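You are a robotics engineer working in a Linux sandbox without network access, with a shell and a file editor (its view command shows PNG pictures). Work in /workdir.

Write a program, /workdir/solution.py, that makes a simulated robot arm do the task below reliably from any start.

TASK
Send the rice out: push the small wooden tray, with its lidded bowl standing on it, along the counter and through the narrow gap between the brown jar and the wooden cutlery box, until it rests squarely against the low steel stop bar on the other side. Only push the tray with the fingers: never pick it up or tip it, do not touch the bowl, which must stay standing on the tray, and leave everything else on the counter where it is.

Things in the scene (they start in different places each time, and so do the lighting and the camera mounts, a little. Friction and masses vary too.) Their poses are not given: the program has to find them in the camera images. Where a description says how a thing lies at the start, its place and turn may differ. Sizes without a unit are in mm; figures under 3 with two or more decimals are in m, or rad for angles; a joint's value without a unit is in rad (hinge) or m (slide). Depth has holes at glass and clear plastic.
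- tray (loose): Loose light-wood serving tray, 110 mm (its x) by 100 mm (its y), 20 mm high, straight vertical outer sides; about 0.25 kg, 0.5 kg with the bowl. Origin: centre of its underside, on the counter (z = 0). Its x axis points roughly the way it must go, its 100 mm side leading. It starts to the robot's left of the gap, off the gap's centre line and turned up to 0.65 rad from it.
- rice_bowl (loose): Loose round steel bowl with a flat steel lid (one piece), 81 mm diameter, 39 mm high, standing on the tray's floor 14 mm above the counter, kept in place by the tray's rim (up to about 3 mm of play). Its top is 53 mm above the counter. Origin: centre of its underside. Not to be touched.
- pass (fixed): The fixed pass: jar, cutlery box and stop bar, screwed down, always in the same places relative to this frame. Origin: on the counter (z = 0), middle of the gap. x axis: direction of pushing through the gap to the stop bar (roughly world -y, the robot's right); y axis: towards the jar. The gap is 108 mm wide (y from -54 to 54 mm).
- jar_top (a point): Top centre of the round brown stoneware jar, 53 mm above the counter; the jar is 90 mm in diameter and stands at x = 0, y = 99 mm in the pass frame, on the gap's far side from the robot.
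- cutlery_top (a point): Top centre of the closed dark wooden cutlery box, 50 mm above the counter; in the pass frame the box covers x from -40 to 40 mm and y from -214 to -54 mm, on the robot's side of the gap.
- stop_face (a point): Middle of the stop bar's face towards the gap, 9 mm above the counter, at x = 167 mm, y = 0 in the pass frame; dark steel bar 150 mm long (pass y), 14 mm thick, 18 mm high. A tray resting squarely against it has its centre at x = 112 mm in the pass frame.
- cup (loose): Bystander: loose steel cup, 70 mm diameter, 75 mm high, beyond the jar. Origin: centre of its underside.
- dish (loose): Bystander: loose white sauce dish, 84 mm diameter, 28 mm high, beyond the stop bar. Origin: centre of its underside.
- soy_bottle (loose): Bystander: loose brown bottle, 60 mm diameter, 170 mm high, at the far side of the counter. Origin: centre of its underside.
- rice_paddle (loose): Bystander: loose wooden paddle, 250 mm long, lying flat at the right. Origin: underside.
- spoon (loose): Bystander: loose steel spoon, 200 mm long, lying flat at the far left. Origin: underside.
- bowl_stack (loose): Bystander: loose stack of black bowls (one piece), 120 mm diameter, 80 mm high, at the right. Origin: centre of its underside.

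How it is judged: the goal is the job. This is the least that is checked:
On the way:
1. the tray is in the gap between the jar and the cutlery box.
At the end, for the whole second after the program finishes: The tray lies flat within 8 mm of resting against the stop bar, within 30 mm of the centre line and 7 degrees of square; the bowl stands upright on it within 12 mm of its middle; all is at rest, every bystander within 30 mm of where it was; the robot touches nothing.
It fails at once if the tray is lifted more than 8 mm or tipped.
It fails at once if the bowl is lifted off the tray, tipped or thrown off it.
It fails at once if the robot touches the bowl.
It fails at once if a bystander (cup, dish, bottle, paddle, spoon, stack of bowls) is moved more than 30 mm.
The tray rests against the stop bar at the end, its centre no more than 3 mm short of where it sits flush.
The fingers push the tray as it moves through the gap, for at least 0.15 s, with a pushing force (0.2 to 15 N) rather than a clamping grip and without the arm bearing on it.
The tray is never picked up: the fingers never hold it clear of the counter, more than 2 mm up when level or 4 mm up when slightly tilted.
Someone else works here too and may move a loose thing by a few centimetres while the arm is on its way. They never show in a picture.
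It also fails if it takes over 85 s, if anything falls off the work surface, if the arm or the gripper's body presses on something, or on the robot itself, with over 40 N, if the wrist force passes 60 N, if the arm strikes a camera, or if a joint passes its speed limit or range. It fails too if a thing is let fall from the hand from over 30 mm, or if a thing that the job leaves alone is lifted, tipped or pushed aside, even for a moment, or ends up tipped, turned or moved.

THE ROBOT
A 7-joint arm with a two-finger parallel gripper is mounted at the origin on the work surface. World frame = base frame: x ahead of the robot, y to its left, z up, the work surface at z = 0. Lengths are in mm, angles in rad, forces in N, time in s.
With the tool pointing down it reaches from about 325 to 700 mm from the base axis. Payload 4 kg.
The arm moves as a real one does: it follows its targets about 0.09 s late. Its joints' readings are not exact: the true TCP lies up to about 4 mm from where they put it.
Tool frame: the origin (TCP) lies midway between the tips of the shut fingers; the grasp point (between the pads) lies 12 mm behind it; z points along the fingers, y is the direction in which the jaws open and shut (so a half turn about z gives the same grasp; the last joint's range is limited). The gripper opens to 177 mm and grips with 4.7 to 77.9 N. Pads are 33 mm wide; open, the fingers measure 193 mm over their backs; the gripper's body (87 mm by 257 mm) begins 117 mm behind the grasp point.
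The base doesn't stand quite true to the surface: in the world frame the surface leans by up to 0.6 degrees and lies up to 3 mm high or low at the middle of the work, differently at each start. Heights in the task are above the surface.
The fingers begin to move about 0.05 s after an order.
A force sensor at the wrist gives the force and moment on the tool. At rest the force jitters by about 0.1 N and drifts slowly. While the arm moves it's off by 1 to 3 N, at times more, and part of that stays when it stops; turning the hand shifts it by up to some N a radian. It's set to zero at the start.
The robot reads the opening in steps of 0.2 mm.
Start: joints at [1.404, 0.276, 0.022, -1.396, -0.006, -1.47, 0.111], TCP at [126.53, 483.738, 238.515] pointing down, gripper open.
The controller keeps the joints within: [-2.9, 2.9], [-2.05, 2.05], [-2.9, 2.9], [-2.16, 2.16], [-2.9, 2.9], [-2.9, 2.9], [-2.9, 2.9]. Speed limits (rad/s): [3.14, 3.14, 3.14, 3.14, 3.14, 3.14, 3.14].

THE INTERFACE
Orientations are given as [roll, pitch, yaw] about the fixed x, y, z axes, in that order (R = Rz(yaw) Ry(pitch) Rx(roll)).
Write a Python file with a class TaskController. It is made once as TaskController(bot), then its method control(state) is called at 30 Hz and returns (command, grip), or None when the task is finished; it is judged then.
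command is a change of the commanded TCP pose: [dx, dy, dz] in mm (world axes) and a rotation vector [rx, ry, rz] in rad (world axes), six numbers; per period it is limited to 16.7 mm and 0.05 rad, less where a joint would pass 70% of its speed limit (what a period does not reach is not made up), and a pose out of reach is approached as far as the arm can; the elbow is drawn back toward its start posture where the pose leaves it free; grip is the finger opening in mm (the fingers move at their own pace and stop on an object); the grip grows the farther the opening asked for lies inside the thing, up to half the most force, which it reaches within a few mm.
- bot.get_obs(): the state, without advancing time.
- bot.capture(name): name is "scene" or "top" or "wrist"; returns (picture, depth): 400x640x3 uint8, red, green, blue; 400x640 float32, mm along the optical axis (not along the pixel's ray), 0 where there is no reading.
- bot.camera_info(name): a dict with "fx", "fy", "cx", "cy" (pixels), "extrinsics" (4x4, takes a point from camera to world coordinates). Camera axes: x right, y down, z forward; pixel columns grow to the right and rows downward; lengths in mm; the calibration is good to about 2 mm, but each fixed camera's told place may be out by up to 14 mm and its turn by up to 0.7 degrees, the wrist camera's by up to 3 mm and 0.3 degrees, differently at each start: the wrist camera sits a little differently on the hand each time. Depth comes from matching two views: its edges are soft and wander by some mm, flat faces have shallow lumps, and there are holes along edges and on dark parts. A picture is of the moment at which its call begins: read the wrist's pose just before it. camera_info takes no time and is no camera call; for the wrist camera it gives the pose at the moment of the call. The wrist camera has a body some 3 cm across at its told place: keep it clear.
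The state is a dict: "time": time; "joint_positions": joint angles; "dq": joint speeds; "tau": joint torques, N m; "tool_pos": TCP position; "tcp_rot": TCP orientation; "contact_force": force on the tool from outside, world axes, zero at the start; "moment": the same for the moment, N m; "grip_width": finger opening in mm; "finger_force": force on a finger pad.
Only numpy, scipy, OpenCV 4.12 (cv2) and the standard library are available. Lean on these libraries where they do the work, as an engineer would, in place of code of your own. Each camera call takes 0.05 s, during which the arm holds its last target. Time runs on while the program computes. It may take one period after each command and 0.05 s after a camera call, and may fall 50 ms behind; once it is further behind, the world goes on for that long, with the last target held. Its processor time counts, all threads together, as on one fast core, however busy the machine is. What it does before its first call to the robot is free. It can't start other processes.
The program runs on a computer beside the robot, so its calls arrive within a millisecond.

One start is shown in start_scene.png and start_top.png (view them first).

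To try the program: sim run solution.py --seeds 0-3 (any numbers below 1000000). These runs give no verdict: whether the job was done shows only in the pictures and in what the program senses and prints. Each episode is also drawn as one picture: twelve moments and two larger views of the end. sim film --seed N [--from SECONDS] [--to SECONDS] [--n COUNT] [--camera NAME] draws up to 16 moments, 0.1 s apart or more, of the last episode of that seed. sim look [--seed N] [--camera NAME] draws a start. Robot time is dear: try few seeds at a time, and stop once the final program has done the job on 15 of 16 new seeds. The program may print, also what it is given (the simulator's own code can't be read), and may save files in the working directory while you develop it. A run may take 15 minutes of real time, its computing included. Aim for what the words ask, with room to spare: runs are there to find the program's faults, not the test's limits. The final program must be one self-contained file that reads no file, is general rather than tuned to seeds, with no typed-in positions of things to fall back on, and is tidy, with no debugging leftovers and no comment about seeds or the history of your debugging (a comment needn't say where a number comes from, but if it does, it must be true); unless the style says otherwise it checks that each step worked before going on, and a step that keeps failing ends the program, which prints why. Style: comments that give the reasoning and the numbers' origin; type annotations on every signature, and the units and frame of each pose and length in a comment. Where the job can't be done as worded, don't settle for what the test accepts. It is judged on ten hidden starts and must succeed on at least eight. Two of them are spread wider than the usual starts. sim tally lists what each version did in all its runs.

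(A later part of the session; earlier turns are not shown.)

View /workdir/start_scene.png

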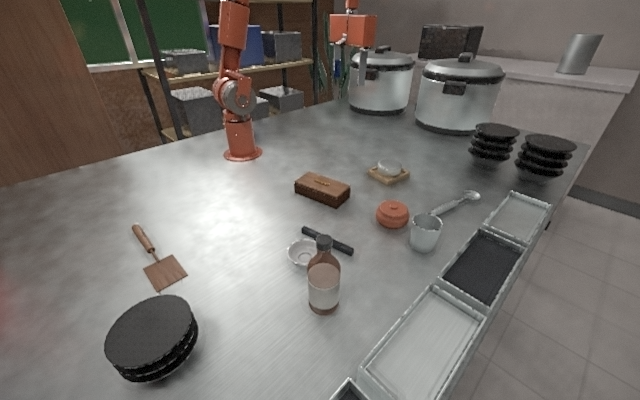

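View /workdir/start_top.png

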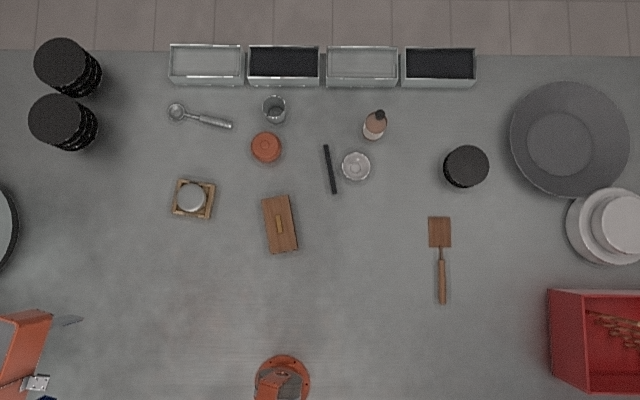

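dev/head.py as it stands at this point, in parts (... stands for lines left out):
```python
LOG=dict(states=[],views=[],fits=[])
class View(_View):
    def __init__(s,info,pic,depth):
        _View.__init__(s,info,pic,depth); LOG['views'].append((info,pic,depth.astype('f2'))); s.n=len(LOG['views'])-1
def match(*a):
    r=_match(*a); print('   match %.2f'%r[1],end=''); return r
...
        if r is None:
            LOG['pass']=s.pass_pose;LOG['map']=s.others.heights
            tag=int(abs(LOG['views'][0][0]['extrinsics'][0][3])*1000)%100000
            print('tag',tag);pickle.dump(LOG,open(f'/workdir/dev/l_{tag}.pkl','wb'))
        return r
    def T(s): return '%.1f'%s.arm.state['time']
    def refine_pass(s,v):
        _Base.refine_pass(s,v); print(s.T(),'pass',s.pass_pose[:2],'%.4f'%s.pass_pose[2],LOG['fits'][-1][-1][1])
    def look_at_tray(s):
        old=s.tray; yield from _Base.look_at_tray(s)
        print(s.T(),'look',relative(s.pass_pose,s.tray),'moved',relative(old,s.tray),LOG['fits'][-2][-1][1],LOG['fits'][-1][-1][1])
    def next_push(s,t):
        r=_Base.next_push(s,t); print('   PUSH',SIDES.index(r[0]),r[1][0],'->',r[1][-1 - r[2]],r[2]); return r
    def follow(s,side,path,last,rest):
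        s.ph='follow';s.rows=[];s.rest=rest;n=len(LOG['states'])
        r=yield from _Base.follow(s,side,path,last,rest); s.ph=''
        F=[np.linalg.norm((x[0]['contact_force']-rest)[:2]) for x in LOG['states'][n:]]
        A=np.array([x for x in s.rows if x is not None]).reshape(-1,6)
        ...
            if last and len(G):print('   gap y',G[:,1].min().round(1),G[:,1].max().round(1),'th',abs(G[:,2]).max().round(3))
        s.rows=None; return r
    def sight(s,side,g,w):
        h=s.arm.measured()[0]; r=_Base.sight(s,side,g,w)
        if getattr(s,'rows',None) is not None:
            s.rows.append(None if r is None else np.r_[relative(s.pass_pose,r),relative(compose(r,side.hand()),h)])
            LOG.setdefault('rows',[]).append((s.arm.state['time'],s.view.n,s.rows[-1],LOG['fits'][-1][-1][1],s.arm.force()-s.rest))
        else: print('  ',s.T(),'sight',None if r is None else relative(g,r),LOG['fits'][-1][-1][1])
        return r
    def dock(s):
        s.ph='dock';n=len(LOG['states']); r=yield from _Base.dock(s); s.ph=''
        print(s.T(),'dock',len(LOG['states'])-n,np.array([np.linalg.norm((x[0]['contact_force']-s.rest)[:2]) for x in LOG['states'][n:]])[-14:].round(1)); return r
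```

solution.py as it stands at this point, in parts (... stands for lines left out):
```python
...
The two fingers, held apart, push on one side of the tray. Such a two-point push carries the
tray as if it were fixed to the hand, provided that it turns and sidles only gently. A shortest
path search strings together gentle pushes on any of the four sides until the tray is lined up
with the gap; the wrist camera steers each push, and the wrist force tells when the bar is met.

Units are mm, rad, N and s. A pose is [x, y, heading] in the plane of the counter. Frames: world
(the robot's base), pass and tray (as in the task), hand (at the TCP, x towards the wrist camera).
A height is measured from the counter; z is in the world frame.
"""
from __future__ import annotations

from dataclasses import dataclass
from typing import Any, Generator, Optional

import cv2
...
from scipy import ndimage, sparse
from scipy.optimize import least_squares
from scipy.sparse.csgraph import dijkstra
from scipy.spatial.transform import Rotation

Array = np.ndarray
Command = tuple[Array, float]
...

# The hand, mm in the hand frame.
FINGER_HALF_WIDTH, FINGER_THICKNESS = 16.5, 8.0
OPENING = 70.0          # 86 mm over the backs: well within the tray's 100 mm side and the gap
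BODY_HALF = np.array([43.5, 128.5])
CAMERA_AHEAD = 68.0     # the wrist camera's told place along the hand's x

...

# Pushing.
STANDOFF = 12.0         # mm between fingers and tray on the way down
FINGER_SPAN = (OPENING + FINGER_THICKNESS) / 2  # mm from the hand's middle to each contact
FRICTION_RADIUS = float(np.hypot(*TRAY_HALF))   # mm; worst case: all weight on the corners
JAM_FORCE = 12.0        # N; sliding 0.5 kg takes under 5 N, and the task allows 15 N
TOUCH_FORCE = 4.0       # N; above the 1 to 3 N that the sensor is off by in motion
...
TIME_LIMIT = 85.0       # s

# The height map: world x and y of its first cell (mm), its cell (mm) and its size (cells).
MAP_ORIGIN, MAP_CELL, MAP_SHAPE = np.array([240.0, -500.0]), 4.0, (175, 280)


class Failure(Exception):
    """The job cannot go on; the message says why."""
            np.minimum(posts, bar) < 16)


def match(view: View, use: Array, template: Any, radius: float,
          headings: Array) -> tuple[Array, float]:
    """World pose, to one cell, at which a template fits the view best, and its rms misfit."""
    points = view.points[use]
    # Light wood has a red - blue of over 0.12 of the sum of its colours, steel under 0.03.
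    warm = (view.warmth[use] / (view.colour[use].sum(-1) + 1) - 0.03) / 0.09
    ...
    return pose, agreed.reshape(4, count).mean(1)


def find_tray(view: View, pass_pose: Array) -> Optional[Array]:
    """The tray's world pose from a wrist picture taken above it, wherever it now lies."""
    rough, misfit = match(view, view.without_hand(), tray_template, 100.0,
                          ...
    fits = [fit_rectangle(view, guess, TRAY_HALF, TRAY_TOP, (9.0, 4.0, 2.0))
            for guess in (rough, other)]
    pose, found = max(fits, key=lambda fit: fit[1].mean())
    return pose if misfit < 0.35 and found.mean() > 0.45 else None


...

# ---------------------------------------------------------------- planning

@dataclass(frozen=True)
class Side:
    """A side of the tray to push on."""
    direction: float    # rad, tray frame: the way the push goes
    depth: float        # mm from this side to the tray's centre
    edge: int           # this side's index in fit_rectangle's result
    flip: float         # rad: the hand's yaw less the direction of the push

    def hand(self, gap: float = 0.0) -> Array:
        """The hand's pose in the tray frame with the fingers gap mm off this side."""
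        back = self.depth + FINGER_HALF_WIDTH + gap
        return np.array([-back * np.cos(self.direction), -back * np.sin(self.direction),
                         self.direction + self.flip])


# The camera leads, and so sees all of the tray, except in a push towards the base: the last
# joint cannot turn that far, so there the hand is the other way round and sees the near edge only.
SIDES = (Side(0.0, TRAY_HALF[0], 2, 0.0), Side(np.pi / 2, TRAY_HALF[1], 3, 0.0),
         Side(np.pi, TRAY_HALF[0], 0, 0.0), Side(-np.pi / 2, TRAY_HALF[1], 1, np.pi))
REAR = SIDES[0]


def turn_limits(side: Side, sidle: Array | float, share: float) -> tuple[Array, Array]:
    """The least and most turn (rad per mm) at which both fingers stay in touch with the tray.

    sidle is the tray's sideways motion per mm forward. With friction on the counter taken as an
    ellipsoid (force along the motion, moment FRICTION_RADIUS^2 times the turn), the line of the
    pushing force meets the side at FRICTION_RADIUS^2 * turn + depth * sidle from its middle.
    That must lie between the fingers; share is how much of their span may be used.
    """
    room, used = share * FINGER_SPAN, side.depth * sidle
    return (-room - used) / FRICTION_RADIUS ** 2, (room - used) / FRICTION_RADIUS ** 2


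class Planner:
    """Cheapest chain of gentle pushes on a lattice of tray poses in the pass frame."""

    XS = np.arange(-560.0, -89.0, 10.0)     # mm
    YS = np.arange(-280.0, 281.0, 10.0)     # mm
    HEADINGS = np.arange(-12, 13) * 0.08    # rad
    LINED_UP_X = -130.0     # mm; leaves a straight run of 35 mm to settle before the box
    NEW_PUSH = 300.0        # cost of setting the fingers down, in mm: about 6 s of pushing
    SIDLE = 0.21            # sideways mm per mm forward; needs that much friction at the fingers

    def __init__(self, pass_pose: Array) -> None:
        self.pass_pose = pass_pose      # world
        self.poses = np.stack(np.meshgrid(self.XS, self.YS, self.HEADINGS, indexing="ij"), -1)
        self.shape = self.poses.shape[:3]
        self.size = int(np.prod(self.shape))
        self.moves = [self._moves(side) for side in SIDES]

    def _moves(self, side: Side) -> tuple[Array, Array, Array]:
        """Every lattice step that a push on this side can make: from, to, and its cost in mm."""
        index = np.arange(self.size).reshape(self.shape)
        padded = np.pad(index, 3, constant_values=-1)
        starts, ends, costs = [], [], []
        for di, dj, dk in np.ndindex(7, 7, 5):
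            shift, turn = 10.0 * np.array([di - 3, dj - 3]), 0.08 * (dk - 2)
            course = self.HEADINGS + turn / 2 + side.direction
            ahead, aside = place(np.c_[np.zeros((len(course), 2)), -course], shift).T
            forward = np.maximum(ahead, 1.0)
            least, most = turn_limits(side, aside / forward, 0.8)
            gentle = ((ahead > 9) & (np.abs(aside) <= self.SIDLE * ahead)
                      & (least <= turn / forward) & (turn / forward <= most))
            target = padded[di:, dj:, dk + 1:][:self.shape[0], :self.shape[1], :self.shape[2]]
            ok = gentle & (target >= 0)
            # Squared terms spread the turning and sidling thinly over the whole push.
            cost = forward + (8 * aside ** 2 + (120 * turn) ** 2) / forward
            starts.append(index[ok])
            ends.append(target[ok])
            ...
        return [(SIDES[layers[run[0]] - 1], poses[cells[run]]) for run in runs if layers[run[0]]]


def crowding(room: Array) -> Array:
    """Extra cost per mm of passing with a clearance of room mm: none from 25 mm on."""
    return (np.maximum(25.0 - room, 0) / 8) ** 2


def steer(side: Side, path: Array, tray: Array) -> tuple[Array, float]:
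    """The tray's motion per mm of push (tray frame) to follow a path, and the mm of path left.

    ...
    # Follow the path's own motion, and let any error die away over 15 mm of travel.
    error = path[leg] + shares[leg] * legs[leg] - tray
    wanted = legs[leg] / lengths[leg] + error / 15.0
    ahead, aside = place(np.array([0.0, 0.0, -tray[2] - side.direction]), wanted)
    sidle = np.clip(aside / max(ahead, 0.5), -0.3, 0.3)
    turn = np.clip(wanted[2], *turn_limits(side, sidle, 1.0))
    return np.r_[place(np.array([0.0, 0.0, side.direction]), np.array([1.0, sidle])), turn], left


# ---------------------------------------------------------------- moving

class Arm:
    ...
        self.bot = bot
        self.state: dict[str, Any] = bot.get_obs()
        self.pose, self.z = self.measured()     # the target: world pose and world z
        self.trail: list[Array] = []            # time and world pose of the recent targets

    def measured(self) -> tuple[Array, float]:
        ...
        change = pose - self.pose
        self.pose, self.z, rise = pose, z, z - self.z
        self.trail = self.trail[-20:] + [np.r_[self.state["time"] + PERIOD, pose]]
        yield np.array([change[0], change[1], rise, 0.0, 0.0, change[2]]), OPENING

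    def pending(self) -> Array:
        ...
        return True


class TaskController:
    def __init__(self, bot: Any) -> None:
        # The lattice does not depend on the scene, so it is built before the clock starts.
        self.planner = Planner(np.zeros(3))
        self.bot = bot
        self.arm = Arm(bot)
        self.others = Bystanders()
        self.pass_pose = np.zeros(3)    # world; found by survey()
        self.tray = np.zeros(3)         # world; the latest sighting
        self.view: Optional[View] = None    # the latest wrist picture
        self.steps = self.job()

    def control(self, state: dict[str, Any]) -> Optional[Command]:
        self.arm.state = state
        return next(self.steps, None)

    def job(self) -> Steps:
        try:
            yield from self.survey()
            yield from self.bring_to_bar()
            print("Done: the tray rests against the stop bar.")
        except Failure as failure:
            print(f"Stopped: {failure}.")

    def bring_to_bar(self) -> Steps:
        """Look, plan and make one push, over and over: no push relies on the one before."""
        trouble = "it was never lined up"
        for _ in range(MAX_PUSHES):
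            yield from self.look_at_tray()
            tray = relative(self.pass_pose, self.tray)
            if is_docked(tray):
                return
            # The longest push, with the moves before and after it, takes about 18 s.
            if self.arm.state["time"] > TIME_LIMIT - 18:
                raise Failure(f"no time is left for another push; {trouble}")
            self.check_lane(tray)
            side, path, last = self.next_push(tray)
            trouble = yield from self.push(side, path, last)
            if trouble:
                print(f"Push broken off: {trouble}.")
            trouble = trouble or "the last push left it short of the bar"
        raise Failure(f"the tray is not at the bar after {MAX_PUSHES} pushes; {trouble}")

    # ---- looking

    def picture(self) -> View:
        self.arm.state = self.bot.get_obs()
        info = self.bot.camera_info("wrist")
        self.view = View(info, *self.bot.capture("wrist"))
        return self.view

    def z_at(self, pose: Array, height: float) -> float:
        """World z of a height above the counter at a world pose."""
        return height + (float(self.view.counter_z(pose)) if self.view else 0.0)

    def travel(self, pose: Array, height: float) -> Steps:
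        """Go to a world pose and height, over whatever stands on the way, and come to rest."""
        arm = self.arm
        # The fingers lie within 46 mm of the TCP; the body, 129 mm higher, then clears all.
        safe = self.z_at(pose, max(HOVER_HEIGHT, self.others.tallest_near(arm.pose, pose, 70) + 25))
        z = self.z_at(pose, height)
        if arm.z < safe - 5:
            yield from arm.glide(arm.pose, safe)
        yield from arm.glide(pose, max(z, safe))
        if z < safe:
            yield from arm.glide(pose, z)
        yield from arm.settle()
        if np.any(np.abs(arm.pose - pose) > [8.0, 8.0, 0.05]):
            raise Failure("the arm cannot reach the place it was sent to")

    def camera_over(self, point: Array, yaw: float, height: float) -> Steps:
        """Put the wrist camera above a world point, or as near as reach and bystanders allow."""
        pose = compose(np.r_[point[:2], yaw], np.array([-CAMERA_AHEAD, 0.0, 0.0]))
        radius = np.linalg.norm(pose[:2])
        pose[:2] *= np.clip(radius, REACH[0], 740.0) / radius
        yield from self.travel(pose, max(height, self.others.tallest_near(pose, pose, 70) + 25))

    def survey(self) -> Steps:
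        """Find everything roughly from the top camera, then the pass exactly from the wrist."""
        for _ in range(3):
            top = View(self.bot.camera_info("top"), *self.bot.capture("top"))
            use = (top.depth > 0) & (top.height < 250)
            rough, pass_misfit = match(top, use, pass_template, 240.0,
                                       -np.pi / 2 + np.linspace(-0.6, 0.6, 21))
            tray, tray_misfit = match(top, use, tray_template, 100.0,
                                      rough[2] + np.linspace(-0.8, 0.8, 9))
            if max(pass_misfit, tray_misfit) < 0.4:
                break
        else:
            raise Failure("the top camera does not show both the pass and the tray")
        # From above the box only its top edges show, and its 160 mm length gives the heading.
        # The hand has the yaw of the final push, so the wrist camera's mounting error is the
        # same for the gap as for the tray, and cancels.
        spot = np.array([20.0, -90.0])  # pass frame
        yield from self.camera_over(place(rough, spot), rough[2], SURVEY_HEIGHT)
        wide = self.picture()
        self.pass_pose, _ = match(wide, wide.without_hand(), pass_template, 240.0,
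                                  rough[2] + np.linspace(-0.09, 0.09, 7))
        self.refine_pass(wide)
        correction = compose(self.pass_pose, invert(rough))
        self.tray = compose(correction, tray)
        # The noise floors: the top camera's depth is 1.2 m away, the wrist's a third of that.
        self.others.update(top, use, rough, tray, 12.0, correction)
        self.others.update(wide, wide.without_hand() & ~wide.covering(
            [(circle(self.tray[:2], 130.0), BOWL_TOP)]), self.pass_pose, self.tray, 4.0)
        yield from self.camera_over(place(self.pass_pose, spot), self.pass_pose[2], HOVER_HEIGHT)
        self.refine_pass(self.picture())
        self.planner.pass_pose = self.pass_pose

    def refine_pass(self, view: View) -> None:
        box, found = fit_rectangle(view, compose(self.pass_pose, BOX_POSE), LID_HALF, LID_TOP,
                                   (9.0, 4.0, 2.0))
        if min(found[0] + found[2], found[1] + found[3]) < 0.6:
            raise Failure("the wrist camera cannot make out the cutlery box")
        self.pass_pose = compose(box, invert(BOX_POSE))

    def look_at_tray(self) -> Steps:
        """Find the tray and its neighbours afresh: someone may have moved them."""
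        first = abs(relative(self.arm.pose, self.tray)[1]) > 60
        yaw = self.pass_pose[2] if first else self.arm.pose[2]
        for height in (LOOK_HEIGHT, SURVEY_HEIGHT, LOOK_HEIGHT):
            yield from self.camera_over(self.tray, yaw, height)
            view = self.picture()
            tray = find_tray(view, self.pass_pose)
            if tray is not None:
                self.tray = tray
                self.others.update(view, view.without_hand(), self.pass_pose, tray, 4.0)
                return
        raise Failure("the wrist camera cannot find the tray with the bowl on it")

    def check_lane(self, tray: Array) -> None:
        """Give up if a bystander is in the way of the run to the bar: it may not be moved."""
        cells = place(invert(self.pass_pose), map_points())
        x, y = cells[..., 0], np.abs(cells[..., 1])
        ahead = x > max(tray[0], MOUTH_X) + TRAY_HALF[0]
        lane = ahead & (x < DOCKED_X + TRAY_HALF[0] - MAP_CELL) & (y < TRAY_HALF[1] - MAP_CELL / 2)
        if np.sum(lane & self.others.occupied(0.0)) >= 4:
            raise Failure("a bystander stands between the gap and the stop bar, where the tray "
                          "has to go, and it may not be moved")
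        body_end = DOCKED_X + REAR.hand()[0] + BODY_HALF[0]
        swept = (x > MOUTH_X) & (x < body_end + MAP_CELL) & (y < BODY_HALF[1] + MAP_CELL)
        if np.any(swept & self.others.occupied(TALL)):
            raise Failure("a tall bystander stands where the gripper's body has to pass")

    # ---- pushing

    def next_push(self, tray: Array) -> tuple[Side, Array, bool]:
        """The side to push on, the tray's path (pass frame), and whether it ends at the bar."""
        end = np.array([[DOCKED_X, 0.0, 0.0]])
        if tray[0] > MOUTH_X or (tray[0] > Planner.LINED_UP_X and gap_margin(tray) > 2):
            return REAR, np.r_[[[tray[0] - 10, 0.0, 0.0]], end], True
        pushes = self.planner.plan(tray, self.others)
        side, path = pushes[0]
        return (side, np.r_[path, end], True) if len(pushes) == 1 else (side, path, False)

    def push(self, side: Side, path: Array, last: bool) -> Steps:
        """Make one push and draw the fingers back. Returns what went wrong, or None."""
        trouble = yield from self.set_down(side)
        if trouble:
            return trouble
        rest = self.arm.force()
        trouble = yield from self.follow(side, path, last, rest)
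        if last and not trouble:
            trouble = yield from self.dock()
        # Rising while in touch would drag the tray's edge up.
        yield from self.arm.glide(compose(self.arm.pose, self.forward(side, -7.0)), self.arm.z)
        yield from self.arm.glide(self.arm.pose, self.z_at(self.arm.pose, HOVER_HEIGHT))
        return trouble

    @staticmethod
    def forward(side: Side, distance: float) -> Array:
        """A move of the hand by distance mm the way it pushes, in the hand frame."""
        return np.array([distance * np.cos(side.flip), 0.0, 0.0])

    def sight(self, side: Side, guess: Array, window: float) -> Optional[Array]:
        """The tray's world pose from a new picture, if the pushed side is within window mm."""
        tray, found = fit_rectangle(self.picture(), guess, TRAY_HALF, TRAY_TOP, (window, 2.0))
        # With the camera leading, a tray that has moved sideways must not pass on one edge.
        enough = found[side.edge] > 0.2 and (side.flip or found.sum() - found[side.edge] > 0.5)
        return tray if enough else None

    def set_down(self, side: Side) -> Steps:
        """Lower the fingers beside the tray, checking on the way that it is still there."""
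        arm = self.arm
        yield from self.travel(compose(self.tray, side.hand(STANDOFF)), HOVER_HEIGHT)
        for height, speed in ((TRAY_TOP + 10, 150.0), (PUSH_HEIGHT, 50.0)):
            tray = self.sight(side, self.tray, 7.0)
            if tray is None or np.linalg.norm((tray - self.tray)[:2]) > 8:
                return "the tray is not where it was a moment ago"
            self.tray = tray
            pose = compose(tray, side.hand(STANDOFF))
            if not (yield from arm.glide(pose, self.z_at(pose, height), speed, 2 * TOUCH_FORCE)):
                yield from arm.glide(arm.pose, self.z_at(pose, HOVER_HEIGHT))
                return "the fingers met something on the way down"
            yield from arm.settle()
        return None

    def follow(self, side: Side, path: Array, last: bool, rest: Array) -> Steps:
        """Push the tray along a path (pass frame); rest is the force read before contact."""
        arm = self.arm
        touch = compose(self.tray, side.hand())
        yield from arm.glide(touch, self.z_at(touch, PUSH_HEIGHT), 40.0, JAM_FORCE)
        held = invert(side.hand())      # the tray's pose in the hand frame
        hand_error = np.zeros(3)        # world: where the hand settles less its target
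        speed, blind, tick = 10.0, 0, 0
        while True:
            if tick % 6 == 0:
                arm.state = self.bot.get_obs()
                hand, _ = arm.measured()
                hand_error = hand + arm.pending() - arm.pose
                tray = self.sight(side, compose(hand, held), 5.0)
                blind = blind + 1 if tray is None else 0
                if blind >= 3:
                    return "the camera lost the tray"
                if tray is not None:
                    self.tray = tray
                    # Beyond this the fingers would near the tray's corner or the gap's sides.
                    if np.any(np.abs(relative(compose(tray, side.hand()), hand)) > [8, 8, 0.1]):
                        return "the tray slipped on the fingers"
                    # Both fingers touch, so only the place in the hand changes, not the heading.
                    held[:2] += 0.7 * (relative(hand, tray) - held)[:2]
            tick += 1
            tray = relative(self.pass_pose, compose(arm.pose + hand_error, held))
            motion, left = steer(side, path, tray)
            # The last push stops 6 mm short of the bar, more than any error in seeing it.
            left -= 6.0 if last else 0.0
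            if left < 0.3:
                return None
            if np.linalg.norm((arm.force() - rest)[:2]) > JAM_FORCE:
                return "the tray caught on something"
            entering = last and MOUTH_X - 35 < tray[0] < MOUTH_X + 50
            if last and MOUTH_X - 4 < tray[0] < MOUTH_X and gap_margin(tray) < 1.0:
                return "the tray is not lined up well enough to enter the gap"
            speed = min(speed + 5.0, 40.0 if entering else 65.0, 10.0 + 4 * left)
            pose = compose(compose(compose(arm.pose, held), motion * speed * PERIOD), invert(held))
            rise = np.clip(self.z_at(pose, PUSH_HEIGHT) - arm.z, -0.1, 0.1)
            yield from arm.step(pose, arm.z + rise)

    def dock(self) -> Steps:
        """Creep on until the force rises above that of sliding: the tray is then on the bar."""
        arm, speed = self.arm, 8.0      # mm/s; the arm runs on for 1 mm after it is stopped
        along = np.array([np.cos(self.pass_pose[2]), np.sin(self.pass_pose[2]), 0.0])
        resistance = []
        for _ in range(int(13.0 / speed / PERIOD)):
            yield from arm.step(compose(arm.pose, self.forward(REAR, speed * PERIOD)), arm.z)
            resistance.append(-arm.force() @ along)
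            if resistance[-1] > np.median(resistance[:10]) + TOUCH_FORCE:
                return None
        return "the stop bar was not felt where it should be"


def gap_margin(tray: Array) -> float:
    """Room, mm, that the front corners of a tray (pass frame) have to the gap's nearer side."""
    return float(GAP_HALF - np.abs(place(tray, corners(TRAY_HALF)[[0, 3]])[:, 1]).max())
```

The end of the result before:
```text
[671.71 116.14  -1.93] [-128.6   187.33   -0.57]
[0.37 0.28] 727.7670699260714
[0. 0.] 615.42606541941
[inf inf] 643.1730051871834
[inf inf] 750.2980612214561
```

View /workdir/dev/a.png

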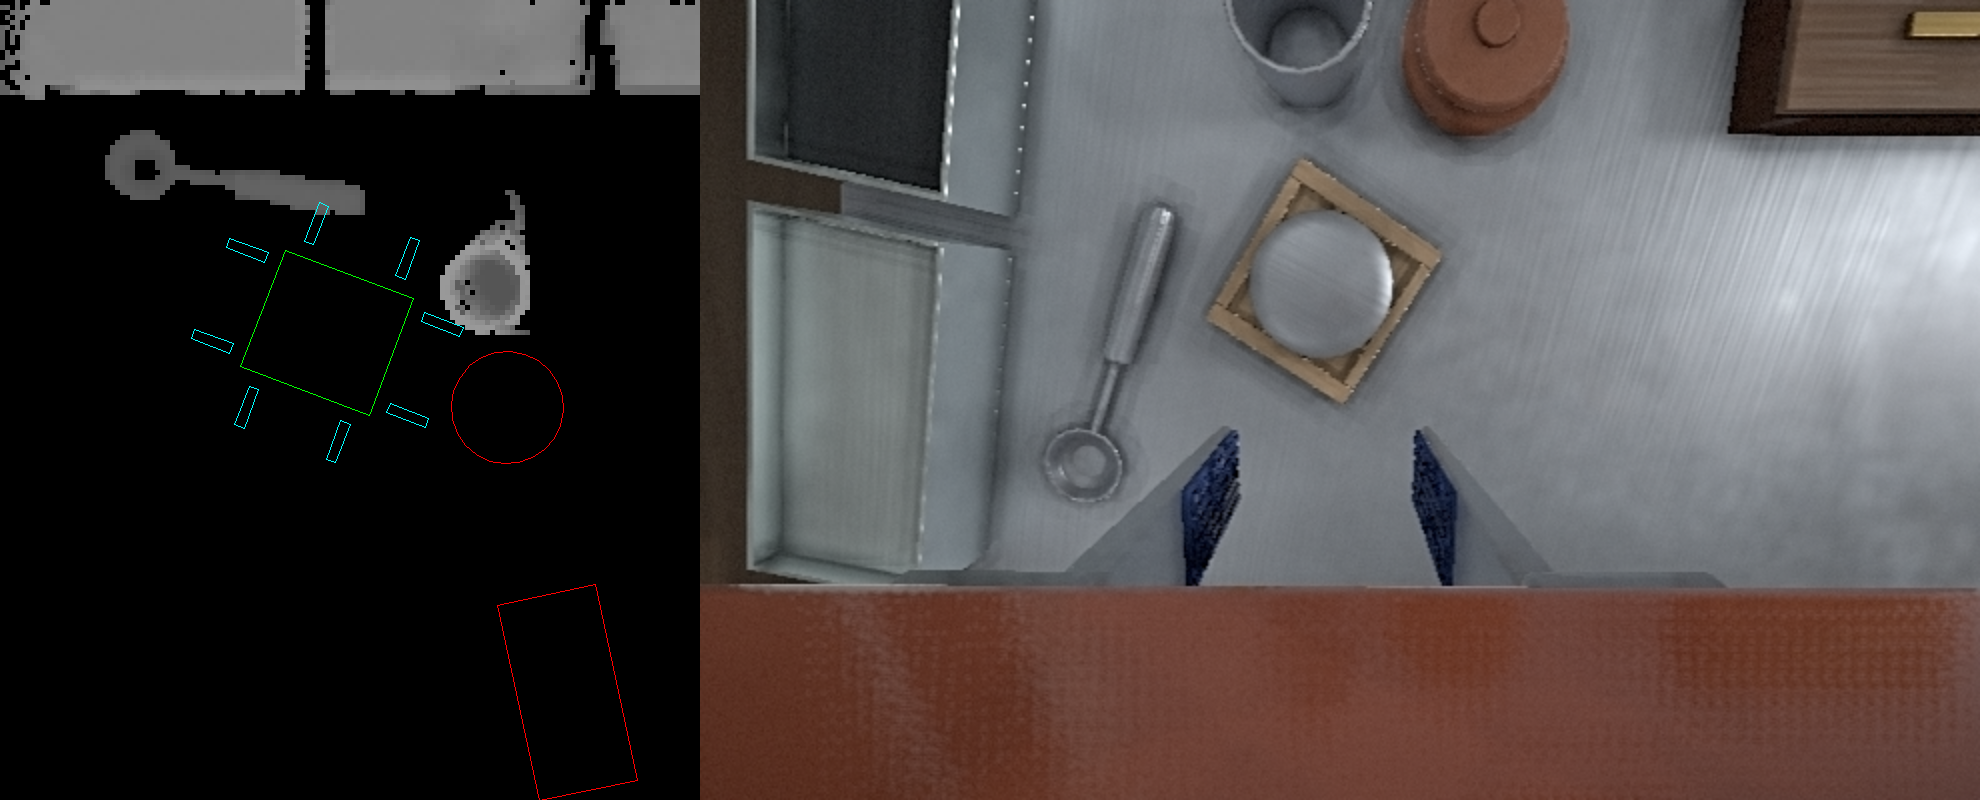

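```bash
cd /workdir; python3 - <<'E'
s=open('solution.py').read()
def rep(a,b,n=1):
    global s
    assert s.count(a)==n,(s.count(a),a)
    s=s.replace(a,b)
def between(a,b,new):
    global s
    i=s.index(a);j=s.index(b,i);s=s[:i]+new+s[j:]
rep("""with the gap; the wrist camera steers each push, and the wrist force tells when the bar is met.
""","""with the gap; the wrist camera steers each push, and the wrist force tells when the bar is met.
Where there is no room for the spread fingers, they are shut and push with a finger's flat back.
""")
rep("""OPENING = 70.0          # 86 mm over the backs: well within the tray's 100 mm side and the gap
""","""SPREAD = 70.0           # opening; 86 mm over the backs, well within the tray's side and the gap
SHUT = 4.0              # opening at which the pads just do not press on each other
""")
rep("""FINGER_SPAN = (OPENING + FINGER_THICKNESS) / 2  # mm from the hand's middle to each contact
""","")
rep("""FRICTION_RADIUS = float(np.hypot(*TRAY_HALF))   # mm;""","""FRICTION_RADIUS = float(np.hypot(*TRAY_HALF))  # mm;""")
rep("from typing import Any, Generator, Optional","from typing import Any, Callable, Generator, Optional")
rep("from scipy.spatial.transform import Rotation\n","")
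rep("""def match(view: View, use: Array, template: Any, radius: float,
          headings: Array) -> tuple[Array, float]:
    \"\"\"World pose, to one cell, at which a template fits the view best, and its rms misfit.\"\"\"
""","""def match(view: View, use: Array, template: Callable[[Array], tuple[Array, Array]],
          radius: float, headings: Array) -> tuple[Array, float]:
    \"\"\"World pose, to one cell, at which a template fits the pixels in use best; its rms misfit.

    The template must lie within radius mm of its origin.
    \"\"\"
""")
rep("""def find_tray(view""",'''def bowl_in_place(view: View, tray: Array) -> bool:
    """False if the view shows the lid missing from above a tray at a world pose."""
    # 8 mm inside the lid's edge allows for the bowl's play and the soft depth edge. What the
    # hand hides, or the picture leaves out, does not read as low and so does not count.
    heights = view.sample(view.height, circle(tray[:2], BOWL_RADIUS - 8)[None], BOWL_TOP)
    return bool(np.sum(heights < (BOWL_TOP + TRAY_TOP) / 2) < 2)


def find_tray(view''')
rep("return pose if misfit < 0.35 and found.mean() > 0.45 else None","return pose if misfit < 0.35 and found.mean() > 0.45 and bowl_in_place(view, pose) else None")
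between("@dataclass(frozen=True)","class Planner",'''@dataclass(frozen=True)
class Stance:
    """A way to put the fingers against a side of the tray."""
    direction: float    # rad, tray frame: the way the push goes
    twist: float        # rad: the hand's yaw less that direction
    slim: bool = False  # shut fingers, flat side on, in place of spread fingers, edge on

    @property
    def opening(self) -> float:
        return SHUT if self.slim else SPREAD

    @property
    def depth(self) -> float:
        """Distance, mm, from the pushed side to the tray's centre."""
        return float(TRAY_HALF[self.axis])

    @property
    def axis(self) -> int:
        """0 for a push along the tray's x, 1 for one along its y."""
        return round(self.direction / (np.pi / 2)) % 2

    @property
    def span(self) -> float:
        """Half the width, mm, over which the fingers bear on the tray."""
        return FINGER_HALF_WIDTH if self.slim else (SPREAD + FINGER_THICKNESS) / 2

    @property
    def most_sidle(self) -> float:
        """Most sideways motion per mm forward: within the span and a finger friction of 0.3."""
        return min(0.3, 0.7 * self.span / self.depth)

    def fingers(self) -> Array:
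        """Points, mm in the hand frame, along the middle of both fingertips."""
        y = (self.opening + FINGER_THICKNESS) / 2
        return np.array([[x * FINGER_HALF_WIDTH, side * y] for x in (-1, 0, 1) for side in (-1, 1)])

    def hand(self, gap: float = 0.0) -> Array:
        """The hand's pose in the tray frame with the fingers gap mm off the side."""
        front = SHUT / 2 + FINGER_THICKNESS if self.slim else FINGER_HALF_WIDTH
        return compose(np.array([0.0, 0.0, self.direction]),
                       np.array([-self.depth - front - gap, 0.0, self.twist]))

    def forward(self, distance: float) -> Array:
        """A move of the hand by distance mm the way it pushes, as a pose in the hand frame."""
        return distance * np.array([np.cos(self.twist), -np.sin(self.twist), 0.0])

    def turn_limits(self, sidle: Array | float, share: float) -> tuple[Array, Array]:
        """The least and most turn (rad per mm) at which the tray stays flush with the fingers.

        sidle is the tray's sideways motion per mm forward. With friction on the counter taken as
        an ellipsoid (force along the motion, moment FRICTION_RADIUS^2 times the turn), the line
        of the pushing force meets the side FRICTION_RADIUS^2 * turn + depth * sidle from its
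        middle. That must lie within the span; share is how much of the span may be used.
        """
        room, used = share * self.span, self.depth * sidle
        return (-room - used) / FRICTION_RADIUS ** 2, (room - used) / FRICTION_RADIUS ** 2


# With spread fingers the camera leads and sees all of the tray, except in a push towards the
# base: the last joint cannot turn that far, so the hand is reversed and sees the near edge only.
# The slim twists keep the hand's yaw in the quarter turn from straight ahead to the pass's x.
STANCES = (Stance(0.0, 0.0), Stance(np.pi / 2, 0.0),
           Stance(np.pi, 0.0), Stance(-np.pi / 2, np.pi),
           Stance(0.0, np.pi / 2, True), Stance(np.pi / 2, -np.pi / 2, True),
           Stance(np.pi, -np.pi / 2, True), Stance(-np.pi / 2, np.pi / 2, True))


''')
between("class Planner","def crowding",'''class Planner:
    """Cheapest chain of gentle pushes on a lattice of tray poses in the pass frame."""

    SPACING = np.array([10.0, 10.0, 0.08])  # mm, mm, rad
    LINED_UP_X = -130.0     # mm; leaves a straight run of 35 mm to settle before the box
    NEW_PUSH = 400.0        # cost of setting the fingers down, in mm of pushing: about 8 s
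    SLIM_PUSH = 500.0       # further cost of a slim push, which can correct far less

    def __init__(self) -> None:
        # x from -560 to -90 mm, y within 280 mm and the heading within 0.96 rad.
        self.shape = (48, 57, 25)
        self.poses = (np.indices(self.shape).reshape(3, -1).T - [56, 28, 12]) * self.SPACING
        self.moves = [self._moves(stance) for stance in STANCES]

    def _moves(self, stance: Stance) -> tuple[Array, Array, Array]:
        """Every lattice step that a stance can make: from, to, and its cost in mm."""
        index = np.arange(len(self.poses)).reshape(self.shape)
        padded = np.pad(index, 3, constant_values=-1)
        headings = self.poses[index[0, 0], 2]
        starts, ends, costs = [], [], []
        for i, j, k in np.ndindex(7, 7, 7):
            step = (np.array([i, j, k]) - 3) * self.SPACING
            course = headings + step[2] / 2 + stance.direction
            ahead, aside = place(np.c_[np.zeros((len(course), 2)), -course], step).T
            forward = np.maximum(ahead, 1.0)
            # The plan uses only part of what the fingers can do; the rest is left for steering.
            least, most = stance.turn_limits(aside / forward, 0.8)
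            gentle = ((ahead > 9) & (np.abs(aside) <= 0.7 * stance.most_sidle * ahead)
                      & (least <= step[2] / forward) & (step[2] / forward <= most))
            target = padded[i:, j:, k:][:self.shape[0], :self.shape[1], :self.shape[2]]
            ok = gentle & (target >= 0)
            # Squared terms spread the turning and sidling thinly over the whole push.
            cost = forward + (8 * aside ** 2 + (120 * step[2]) ** 2) / forward
            starts.append(index[ok])
            ends.append(target[ok])
            costs.append(np.broadcast_to(cost, self.shape)[ok])
        return np.concatenate(starts), np.concatenate(ends), np.concatenate(costs)

    def plan(self, tray: Array, space: FreeSpace,
             finishers: list[Stance]) -> list[tuple[Stance, Array]]:
        """Pushes (stance, tray poses) that line up a tray, ending in one of the finishers."""
        poses, n = self.poses.copy(), len(self.poses)
        misses = np.abs(poses - tray) / self.SPACING
        start = int(np.argmin(misses.sum(1)))
        if misses[start].max() > 1:
            raise Failure("the tray lies outside the area from which it can be brought to the gap")
        poses[start] = tray     # the first set-down is judged where it will really happen
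        room = space.room(poses, outline(TRAY_HALF, 19.0))
        # A tray that starts close to something may stay as close while it is worked free.
        tray_cost = np.where(room >= min(5.0, room[start] - 1), crowding(room), np.inf)
        # Nodes: a layer of poses with the hand raised, then a layer for each stance.
        every = np.arange(n)
        links = []
        for layer, (stance, (a, b, cost)) in enumerate(zip(STANCES, self.moves), 1):
            pushing = tray_cost + space.hand_cost(poses, stance, 0.0)
            landing = self.NEW_PUSH + self.SLIM_PUSH * stance.slim + 40 * (
                pushing + space.hand_cost(poses, stance, STANDOFF))
            links += [(a + layer * n, b + layer * n, cost * (1 + (pushing[a] + pushing[b]) / 2)),
                      (every, every + layer * n, landing),
                      (every + layer * n, every, np.ones(n))]
        a, b, cost = (np.concatenate(part) for part in zip(*links))
        ok = np.isfinite(cost)
        graph = sparse.csr_matrix((cost[ok], (a[ok], b[ok])), shape=(n * (len(STANCES) + 1),) * 2)
        total, previous = dijkstra(graph, indices=start, return_predecessors=True)
        # Lining up earlier than need be is worth a detour, up to 40 mm more of straight run.
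        x = self.poses[:, 0]
        lined_up = np.flatnonzero(np.all(self.poses[:, 1:] == 0, 1)
                                  & (x <= self.LINED_UP_X) & (x >= self.LINED_UP_X - 40))
        goals = np.concatenate([lined_up + n * (STANCES.index(s) + 1) for s in finishers])
        totals = total[goals] + 2 * x[goals % n]
        if not np.isfinite(totals.min()):
            raise Failure("no chain of pushes brings the tray to the gap without disturbing things")
        nodes = [goals[np.argmin(totals)]]
        while nodes[-1] != start:
            nodes.append(previous[nodes[-1]])
        layers, cells = np.divmod(nodes[::-1], n)
        runs = np.split(np.arange(len(nodes)), np.flatnonzero(np.diff(layers)) + 1)
        return [(STANCES[layers[run[0]] - 1], self.poses[cells[run]])
                for run in runs if layers[run[0]] > 0]


''')
rep("class Planner:",'''class FreeSpace:
    """Where the tray and the hand have room. All its poses and points are in the pass frame."""

    CELL = 2.0                              # mm
    ORIGIN = np.array([-760.0, -480.0])     # mm; the grid covers the lattice and the hand round it

    def __init__(self, pass_pose: Array, others: Bystanders) -> None:
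        self.pass_pose = pass_pose          # world
        points = self.ORIGIN + self.CELL * np.stack(np.indices((520, 480)), -1)
        world = place(pass_pose, points)
        # Bystanders are known to about a cell of their map; the pass is known far better.
        self.to_loose = others.distance(world, 0.0)
        self.to_any = np.minimum(pass_distance(points), self.to_loose - MAP_CELL)
        self.to_tall = others.distance(world, TALL)

    def _least(self, field: Array, poses: Array, shape: Array) -> Array:
        """The least value of a distance field under a shape's points at each pose (n, 3)."""
        cells = (place(poses[:, None].astype(np.float32), shape.astype(np.float32))
                 - self.ORIGIN.astype(np.float32)) / self.CELL
        i, j = np.moveaxis(np.round(cells).astype(np.int32), -1, 0)
        return field.take(i * field.shape[1] + j, mode="clip").min(1)

    def room(self, poses: Array, shape: Array) -> Array:
        """Clearance, mm, of a shape's points at each pose (n, 3)."""
        return self._least(self.to_any, poses, shape)

    def body_clear(self, hands: Array) -> Array:
        """Whether the gripper's body clears all tall things, at each hand pose (n, 3)."""
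        # Points 20 mm apart and 6 mm outside the body cannot straddle the 28 mm bottle cap.
        return self._least(self.to_tall, hands, outline(BODY_HALF + 6, 20.0)) > 2.0

    def hand_cost(self, trays: Array, stance: Stance, gap: float) -> Array:
        """Extra cost per mm of a stance gap mm off trays at poses (n, 3); inf if ruled out."""
        hands = compose(trays, stance.hand(gap))
        room = self.room(hands, stance.fingers()) - FINGER_THICKNESS / 2
        world = compose(self.pass_pose, hands)
        radius = np.hypot(world[:, 0], world[:, 1])
        wrist = np.arctan2(world[:, 1], world[:, 0]) - world[:, 2] + WRIST_OFFSET
        possible = ((room > 2) & (np.abs(wrist) < WRIST_RANGE)
                    & (radius > REACH[0]) & (radius < REACH[1]))
        # Only a hand within the body's half diagonal (136 mm) of something tall needs a check.
        near = possible & (self._least(self.to_tall, hands, np.zeros((1, 2))) < 150)
        possible[near] = self.body_clear(hands[near])
        stretch = np.maximum(radius - 700, 0) / 75  # beyond the stated reach, the last resort
        return np.where(possible, crowding(room) + stretch, np.inf)

    def finishers(self, tray: Array) -> list[Stance]:
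        """The stances that can take a tray on from its pose through the gap to the bar."""
        xs = np.linspace(max(tray[0], Planner.LINED_UP_X), DOCKED_X, 50)
        run = np.c_[xs, np.zeros((len(xs), 2))]
        # The soft depth edges widen things a little, so only what reaches well in counts.
        if np.any(self._least(self.to_loose, run, outline(TRAY_HALF - [6, 3], 8.0)) < 0.5):
            raise Failure("a bystander stands in the lane to the stop bar, where the tray has "
                          "to go, and it may not be moved")
        stances = [stance for stance in STANCES if stance.direction == 0
                   and self.body_clear(compose(run, stance.hand())).all()]
        if not stances:
            raise Failure("a tall bystander stands where the gripper's body has to pass")
        return stances


class Planner:''')
rep("def steer(side: Side,","def steer(stance: Stance,")
between("    ahead, aside = place(np.array([0.0, 0.0, -tray[2] - side","# ---------------------------------------------------------------- moving",'''    ahead, aside = place(np.array([0.0, 0.0, -tray[2] - stance.direction]), wanted)
    sidle = np.clip(aside / max(ahead, 0.5), -stance.most_sidle, stance.most_sidle)
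    turn = np.clip(wanted[2], *stance.turn_limits(sidle, 1.0))
    shift = place(np.array([0.0, 0.0, stance.direction]), np.array([1.0, sidle]))
    return np.r_[shift, turn], left


def gap_margin(tray: Array) -> float:
    """Room, mm, that the front corners of a tray (pass frame) have to the gap's nearer side."""
    return float(GAP_HALF - np.abs(place(tray, corners(TRAY_HALF)[[0, 3]])[:, 1]).max())


def is_docked(tray: Array) -> bool:
    """Whether a tray (pass frame) looks to be on the bar, centred (mm) and square (rad)."""
    return bool(tray[0] > DOCKED_X - 2.5 and abs(tray[1]) < 15 and abs(tray[2]) < 0.05)


''')
rep("""        self.trail: list[Array] = [] ""","""        self.opening = SPREAD                   # mm
        self.trail: list[Array] = [] """)
rep("change[2]]), OPENING","change[2]]), self.opening")
s=s[:s.index("class TaskController")]+'''class TaskController:
    def __init__(self, bot: Any) -> None:
        # The lattice does not depend on the scene, so it is built before the clock starts.
        self.planner = Planner()
        self.bot = bot
        self.arm = Arm(bot)
        self.others = Bystanders()
        self.pass_pose = np.zeros(3)        # world; found by survey()
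        self.tray = np.zeros(3)             # world; the latest sighting
        self.mount_error = np.zeros(2)      # mm, hand frame: the wrist camera's told less true place
        self.view: Optional[View] = None    # the latest wrist picture
        self.steps = self.job()

    def control(self, state: dict[str, Any]) -> Optional[Command]:
        self.arm.state = state
        return next(self.steps, None)

    def job(self) -> Steps:
        try:
            yield from self.survey()
            yield from self.bring_to_bar()
            print("Done: the tray rests against the stop bar.")
        except Failure as failure:
            print(f"Stopped: {failure}.")

    def bring_to_bar(self) -> Steps:
        """Look, plan and make one push, over and over: no push relies on the one before."""
        yield from self.look_at_tray()
        for _ in range(MAX_PUSHES):
            stance, path, last = self.next_push(relative(self.pass_pose, self.tray))
            # A push takes 1 s for 35 mm, and the moves and the look round it up to 11 s.
            length = np.linalg.norm(np.diff(path[:, :2], axis=0), axis=1).sum()
            if self.bot.get_obs()["time"] + length / 35 + 11 > TIME_LIMIT:
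                raise Failure("no time is left for another push")
            trouble = yield from self.push(stance, path, last)
            if trouble:
                print(f"Push broken off: {trouble}.")
            yield from self.look_at_tray()
            if last and not trouble and is_docked(relative(self.pass_pose, self.tray)):
                return
        raise Failure(f"the tray is still not at the bar after {MAX_PUSHES} pushes")

    # ---- looking

    def picture(self) -> View:
        """A new wrist picture; the arm's state is brought up to the same moment."""
        self.arm.state = self.bot.get_obs()
        info = self.bot.camera_info("wrist")
        to_world = np.array(info["extrinsics"], float)
        to_world[:2, 3] -= place(self.arm.measured()[0] * [0, 0, 1], self.mount_error)
        self.view = View({**info, "extrinsics": to_world}, *self.bot.capture("wrist"))
        return self.view

    def z_at(self, pose: Array, height: float) -> float:
        """World z of a height above the counter at a world pose."""
        return height + (float(self.view.counter_z(pose)) if self.view else 0.0)

    def travel(self, pose: Array, height: float) -> Steps:
        """Go to a world pose and height, over whatever stands on the way, and come to rest."""
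        arm = self.arm
        # The fingers lie within 46 mm of the TCP; the body, 129 mm higher, then clears all.
        safe = self.z_at(pose, max(HOVER_HEIGHT, self.others.tallest_near(arm.pose, pose, 70) + 25))
        z = self.z_at(pose, height)
        if arm.z < safe - 5:
            yield from arm.glide(arm.pose, safe)
        yield from arm.glide(pose, max(z, safe))
        if z < safe - 5:
            yield from arm.glide(pose, z)
        yield from arm.settle()
        if np.any(np.abs(arm.pose - pose) > [10.0, 10.0, 0.05]):
            raise Failure("the arm cannot reach the place it was sent to")

    def camera_over(self, point: Array, yaw: float, height: float) -> Steps:
        """Put the wrist camera above a world point, or as near as arm and bystanders allow."""
        yaw = max(yaw, np.arctan2(point[1], point[0]) + WRIST_OFFSET - WRIST_RANGE + 0.15)
        pose = compose(np.r_[point[:2], yaw], np.array([-CAMERA_AHEAD, 0.0, 0.0]))
        radius = np.linalg.norm(pose[:2])
        pose[:2] *= np.clip(radius, REACH[0], 720.0) / radius
        yield from self.travel(pose, max(height, self.others.tallest_near(pose, pose, 70) + 25))

    def survey(self) -> Steps:
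        """Find everything roughly from the top camera, then the pass exactly from the wrist."""
        for _ in range(3):
            top = View(self.bot.camera_info("top"), *self.bot.capture("top"))
            use = (top.depth > 0) & (top.height < 250)
            rough, pass_misfit = match(top, use, pass_template, 240.0,
                                       -np.pi / 2 + np.linspace(-0.6, 0.6, 21))
            tray, tray_misfit = match(top, use, tray_template, 100.0,
                                      rough[2] + np.linspace(-0.8, 0.8, 9))
            if max(pass_misfit, tray_misfit) < 0.4:
                break
        else:
            raise Failure("the top camera does not show both the pass and the tray")
        # From above the box only its lid's edges show, and its 160 mm length gives the heading.
        spot = np.array([20.0, -90.0])  # pass frame
        self.pass_pose = rough
        yield from self.camera_over(place(rough, spot), rough[2] + np.pi / 2, SURVEY_HEIGHT)
        first_box, first_yaw = self.measure_box(), self.arm.pose[2]
        yield from self.camera_over(place(self.pass_pose, spot), self.pass_pose[2], SURVEY_HEIGHT)
        second_box, second_yaw = self.measure_box(), self.arm.pose[2]
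        # The camera's mounting error turns with the hand and the box does not, so the shift
        # between two sightings a quarter turn apart gives that error (as complex numbers).
        error = complex(*(first_box - second_box)[:2]) / (
            np.exp(1j * first_yaw) - np.exp(1j * second_yaw))
        self.mount_error = np.array([error.real, error.imag])
        self.measure_box()
        correction = compose(self.pass_pose, invert(rough))
        self.tray = compose(correction, tray)
        self.others.update(top, use, rough, tray, TOP_NOISE, correction)
        # The tray is not yet known exactly, so the ground round it is left for the next look.
        use = self.view.without_hand() & ~self.view.covering(
            [(circle(self.tray[:2], 130.0), BOWL_TOP)])
        self.others.update(self.view, use, self.pass_pose, self.tray, WRIST_NOISE)
        # A last look from low down, with the hand turned as for the run through the gap: what
        # error is left is then much the same for the gap as for the tray, and cancels.
        yield from self.camera_over(place(self.pass_pose, spot), self.pass_pose[2], HOVER_HEIGHT)
        self.measure_box()

    def measure_box(self) -> Array:
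        """Fix the pass's pose from the cutlery box below the camera; the box's world pose."""
        for _ in range(3):
            view = self.picture()
            # The top camera can be 30 mm out, too far for the outline's search.
            rough, _ = match(view, view.without_hand(), pass_template, 240.0, self.pass_pose[2:])
            box, found = fit_rectangle(view, compose(rough, BOX_POSE), LID_HALF, LID_TOP,
                                       (9.0, 4.0, 2.0))
            if min(found[0] + found[2], found[1] + found[3]) > 0.6:
                self.pass_pose = compose(box, invert(BOX_POSE))
                return box
        raise Failure("the wrist camera cannot make out the cutlery box")

    def look_at_tray(self) -> Steps:
        """Find the tray and its neighbours afresh: someone may have moved them."""
        self.arm.opening = SPREAD
        for height, turn in ((LOOK_HEIGHT, 0.0), (SURVEY_HEIGHT, 0.0), (LOOK_HEIGHT, 0.5)):
            yaw = self.arm.pose[2] - np.sign(self.arm.pose[2]) * turn   # turning shifts any glare
            yield from self.camera_over(self.tray, yaw, height)
            view = self.picture()
            tray = find_tray(view, self.pass_pose)
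            if tray is not None:
                self.tray = tray
                self.others.update(view, view.without_hand(), self.pass_pose, tray, WRIST_NOISE)
                return
        raise Failure("the wrist camera cannot find the tray with the bowl on it")

    def sight(self, stance: Stance, guess: Array, window: float) -> Optional[Array]:
        """The tray's world pose from a new picture, if it is within window mm of the guess."""
        view = self.picture()
        tray, found = fit_rectangle(view, guess, TRAY_HALF, TRAY_TOP, (window, 2.0))
        # The hand may hide all but the pushed side; the bowl then shows up a sideways move.
        return tray if found[stance.axis::2].sum() > 0.2 and bowl_in_place(view, tray) else None

    # ---- pushing

    def next_push(self, tray: Array) -> tuple[Stance, Array, bool]:
        """For a tray's pose: the stance, its path (all in the pass frame), and if it is the last."""
        space = FreeSpace(self.pass_pose, self.others)
        finishers = space.finishers(tray)
        end = np.array([[DOCKED_X, 0.0, 0.0]])
        in_lane = abs(tray[1]) < 15 and abs(tray[2]) < 0.12
        if in_lane and tray[0] > (Planner.LINED_UP_X if gap_margin(tray) > 2 else MOUTH_X + 2):
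            return finishers[0], np.r_[[[tray[0] - 10, 0.0, 0.0]], end], True
        pushes = self.planner.plan(tray, space, finishers)
        stance, path = pushes[0]
        return (stance, np.r_[path, end], True) if len(pushes) == 1 else (stance, path, False)

    def push(self, stance: Stance, path: Array, last: bool) -> Steps:
        """Make one push and raise the hand again. Returns what went wrong, or None."""
        arm = self.arm
        trouble = yield from self.set_down(stance)
        if not trouble:
            trouble = yield from self.follow(stance, path, last)
            if last and not trouble:
                trouble = yield from self.dock(stance)
            # Rising while in touch would drag the tray's edge up. The arm gives about 3 mm
            # under the force at the bar, so the fingers draw back by well over that.
            yield from arm.glide(compose(arm.pose, stance.forward(-9.0)), arm.z, 60.0)
        yield from arm.glide(arm.pose, self.z_at(arm.pose, HOVER_HEIGHT))
        return trouble

    def set_down(self, stance: Stance) -> Steps:
        """Lower the fingers beside the tray, checking on the way that it is still there."""
        arm = self.arm
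        arm.opening = stance.opening
        yield from self.travel(compose(self.tray, stance.hand(STANDOFF)), HOVER_HEIGHT)
        if abs(arm.state["grip_width"] - stance.opening) > 2:
            return "the fingers have not reached their opening"
        for height, speed in ((TRAY_TOP + 10, 150.0), (PUSH_HEIGHT, 50.0)):
            tray = self.sight(stance, self.tray, 7.0)
            if tray is None or np.any(np.abs(relative(self.tray, tray)) > [5.0, 5.0, 0.05]):
                return "the tray is not where it was a moment ago"
            self.tray = tray
            pose = compose(tray, stance.hand(STANDOFF))
            if not (yield from arm.glide(pose, self.z_at(pose, height), speed, 2 * TOUCH_FORCE)):
                return "the fingers met something on the way down"
            yield from arm.settle()
        return None

    def follow(self, stance: Stance, path: Array, last: bool) -> Steps:
        """Close up to the tray and push it along a path in the pass frame."""
        arm, rest = self.arm, self.arm.force()
        touch = compose(self.tray, stance.hand())
        if not (yield from arm.glide(touch, self.z_at(touch, PUSH_HEIGHT), 40.0, JAM_FORCE)):
            return "the fingers met something on the way to the tray"
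        held = invert(stance.hand())    # the tray's pose in the hand frame
        hand_error = np.zeros(3)        # world: where the hand would settle, less its target
        speed, blind = 10.0, 0
        for tick in itertools.count():
            if tick % 6 == 0:           # a picture every 10 mm or so
                seen = self.sight(stance, compose(arm.measured()[0], held), 5.0)
                hand = arm.measured()[0]
                hand_error = hand + arm.pending() - arm.pose
                blind = blind + 1 if seen is None else 0
                if blind == 3:
                    return "the camera lost the tray"
                if seen is not None:
                    self.tray = seen
                    # Beyond this the fingers would near the tray's corner or the gap's sides.
                    if np.any(np.abs(relative(compose(seen, stance.hand()), hand)) > [8, 8, 0.1]):
                        return "the tray slipped on the fingers"
                    # The tray lies flush, so only its place in the hand changes, not its heading.
                    held[:2] += 0.7 * (relative(hand, seen) - held)[:2]
            tray = relative(self.pass_pose, compose(arm.pose + hand_error, held))
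            motion, left = steer(stance, path, tray)
            # The last push stops 6 mm short of the bar, more than any error in seeing it.
            left -= 6.0 if last else 0.0
            if left < 0.3:
                return None
            if np.linalg.norm((arm.force() - rest)[:2]) > JAM_FORCE:
                return "the tray caught on something"
            if last and MOUTH_X - 6 < tray[0] < MOUTH_X and gap_margin(tray) < 1.0:
                return "the tray is not lined up well enough to enter the gap"
            # mm/s. At 55 a tray with a friction of 0.15 slides on 1 mm if the hand stops dead.
            entering = last and MOUTH_X - 35 < tray[0] < MOUTH_X + 50
            speed = min(speed + 5.0, 40.0 if entering else 55.0, 10.0 + 4 * left)
            pose = compose(compose(compose(arm.pose, held), motion * speed * PERIOD), invert(held))
            rise = np.clip(self.z_at(pose, PUSH_HEIGHT) - arm.z, -0.1, 0.1)
            yield from arm.step(pose, arm.z + rise)

    def dock(self, stance: Stance) -> Steps:
        """Creep on until the force rises above that of sliding: the tray is then on the bar."""
        arm, speed = self.arm, 8.0      # mm/s; the arm runs on for 1 mm after it is stopped
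        along = np.array([np.cos(self.pass_pose[2]), np.sin(self.pass_pose[2]), 0.0])
        resistance = []
        # 6 mm to the bar, 3 mm for the arm to give, and as much again for errors.
        for _ in range(int(18.0 / speed / PERIOD)):
            yield from arm.step(compose(arm.pose, stance.forward(speed * PERIOD)), arm.z)
            resistance.append(-arm.force() @ along)
            if resistance[-1] > np.median(resistance[:10]) + TOUCH_FORCE:
                return None
        return "the stop bar was not felt where it should be"
'''
rep("from dataclasses import","import itertools\nfrom dataclasses import")
rep("""MAP_SHAPE = np.array([240.0, -500.0]), 4.0, (175, 280)
""","""MAP_SHAPE = np.array([240.0, -500.0]), 4.0, (175, 280)
TOP_NOISE, WRIST_NOISE = 12.0, 4.0  # mm; above the lumps in the counter's depth at 1.2 and 0.4 m
""")
open('solution.py','w').write(s)

h=open('dev/head.py').read()
h=h.replace("LOG['views'].append((info,pic,depth.astype('f2')))","LOG['views'].append((info,cv2.imencode('.jpg',pic,[1,97])[1],cv2.imencode('.png',(depth*8).astype('u2')>>2)[1]))")
h=h.replace("""    def refine_pass(s,v):
        _Base.refine_pass(s,v); print(s.T(),'pass',s.pass_pose[:2],'%.4f'%s.pass_pose[2],LOG['fits'][-1][-1][1])""","""    def measure_box(s):
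        r=_Base.measure_box(s); print('',s.T(),'pass',s.pass_pose[:2],'%.4f'%s.pass_pose[2],LOG['fits'][-1][-1][1],s.mount_error); return r""")
h=h.replace("SIDES","STANCES").replace("def follow(s,side,path,last,rest):","def follow(s,side,path,last):\n        rest=s.arm.force()").replace("_Base.follow(s,side,path,last,rest)","_Base.follow(s,side,path,last)").replace("def dock(s)","def dock(s,side)").replace("_Base.dock(s)","_Base.dock(s,side)")
h=h.replace("h=s.arm.measured()[0]; r=_Base.sight(s,side,g,w)","r=_Base.sight(s,side,g,w);h=s.arm.measured()[0]")
open('dev/head.py','w').write(h)
E
cat > dev/t5.py <<'E'
import sys,time,pickle;sys.path.insert(0,'.')
from solution import *
np.set_printoptions(precision=2,suppress=True,linewidth=150)
t=time.process_time();pl=Planner();print(time.process_time()-t,[len(m[0]) for m in pl.moves])
for tag in ('91571','78932'):
    L=pickle.load(open(f'dev/l_{tag}.pkl','rb'));r=L['pass'];o=Bystanders();o.heights=L['map']
    tr=relative(r,L['fits'][-2][-1][0]);t=time.process_time()
    try:
        sp=FreeSpace(r,o);f=sp.finishers(tr);print(f)
        for sd,p in pl.plan(tr,sp,f):print('   ',STANCES.index(sd),p[0],p[-1],len(p))
    except Failure as e:print(e)
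    print(time.process_time()-t)
E
python3 dev/t5.py
```

```text
0.5159812049999999 [783980, 781060, 783980, 781060, 259446, 291166, 259446, 291166]
[Stance(direction=0.0, twist=0.0, slim=False), Stance(direction=0.0, twist=1.5707963267948966, slim=True)]
    7 [-130.    190.     -0.56] [-250.    20.    -0.4] 8
    0 [-250.    20.    -0.4] [-170.    0.    0.] 4
1.065404661
a bystander stands in the lane to the stop bar, where the tray has to go, and it may not be moved
0.058513958000000255
```

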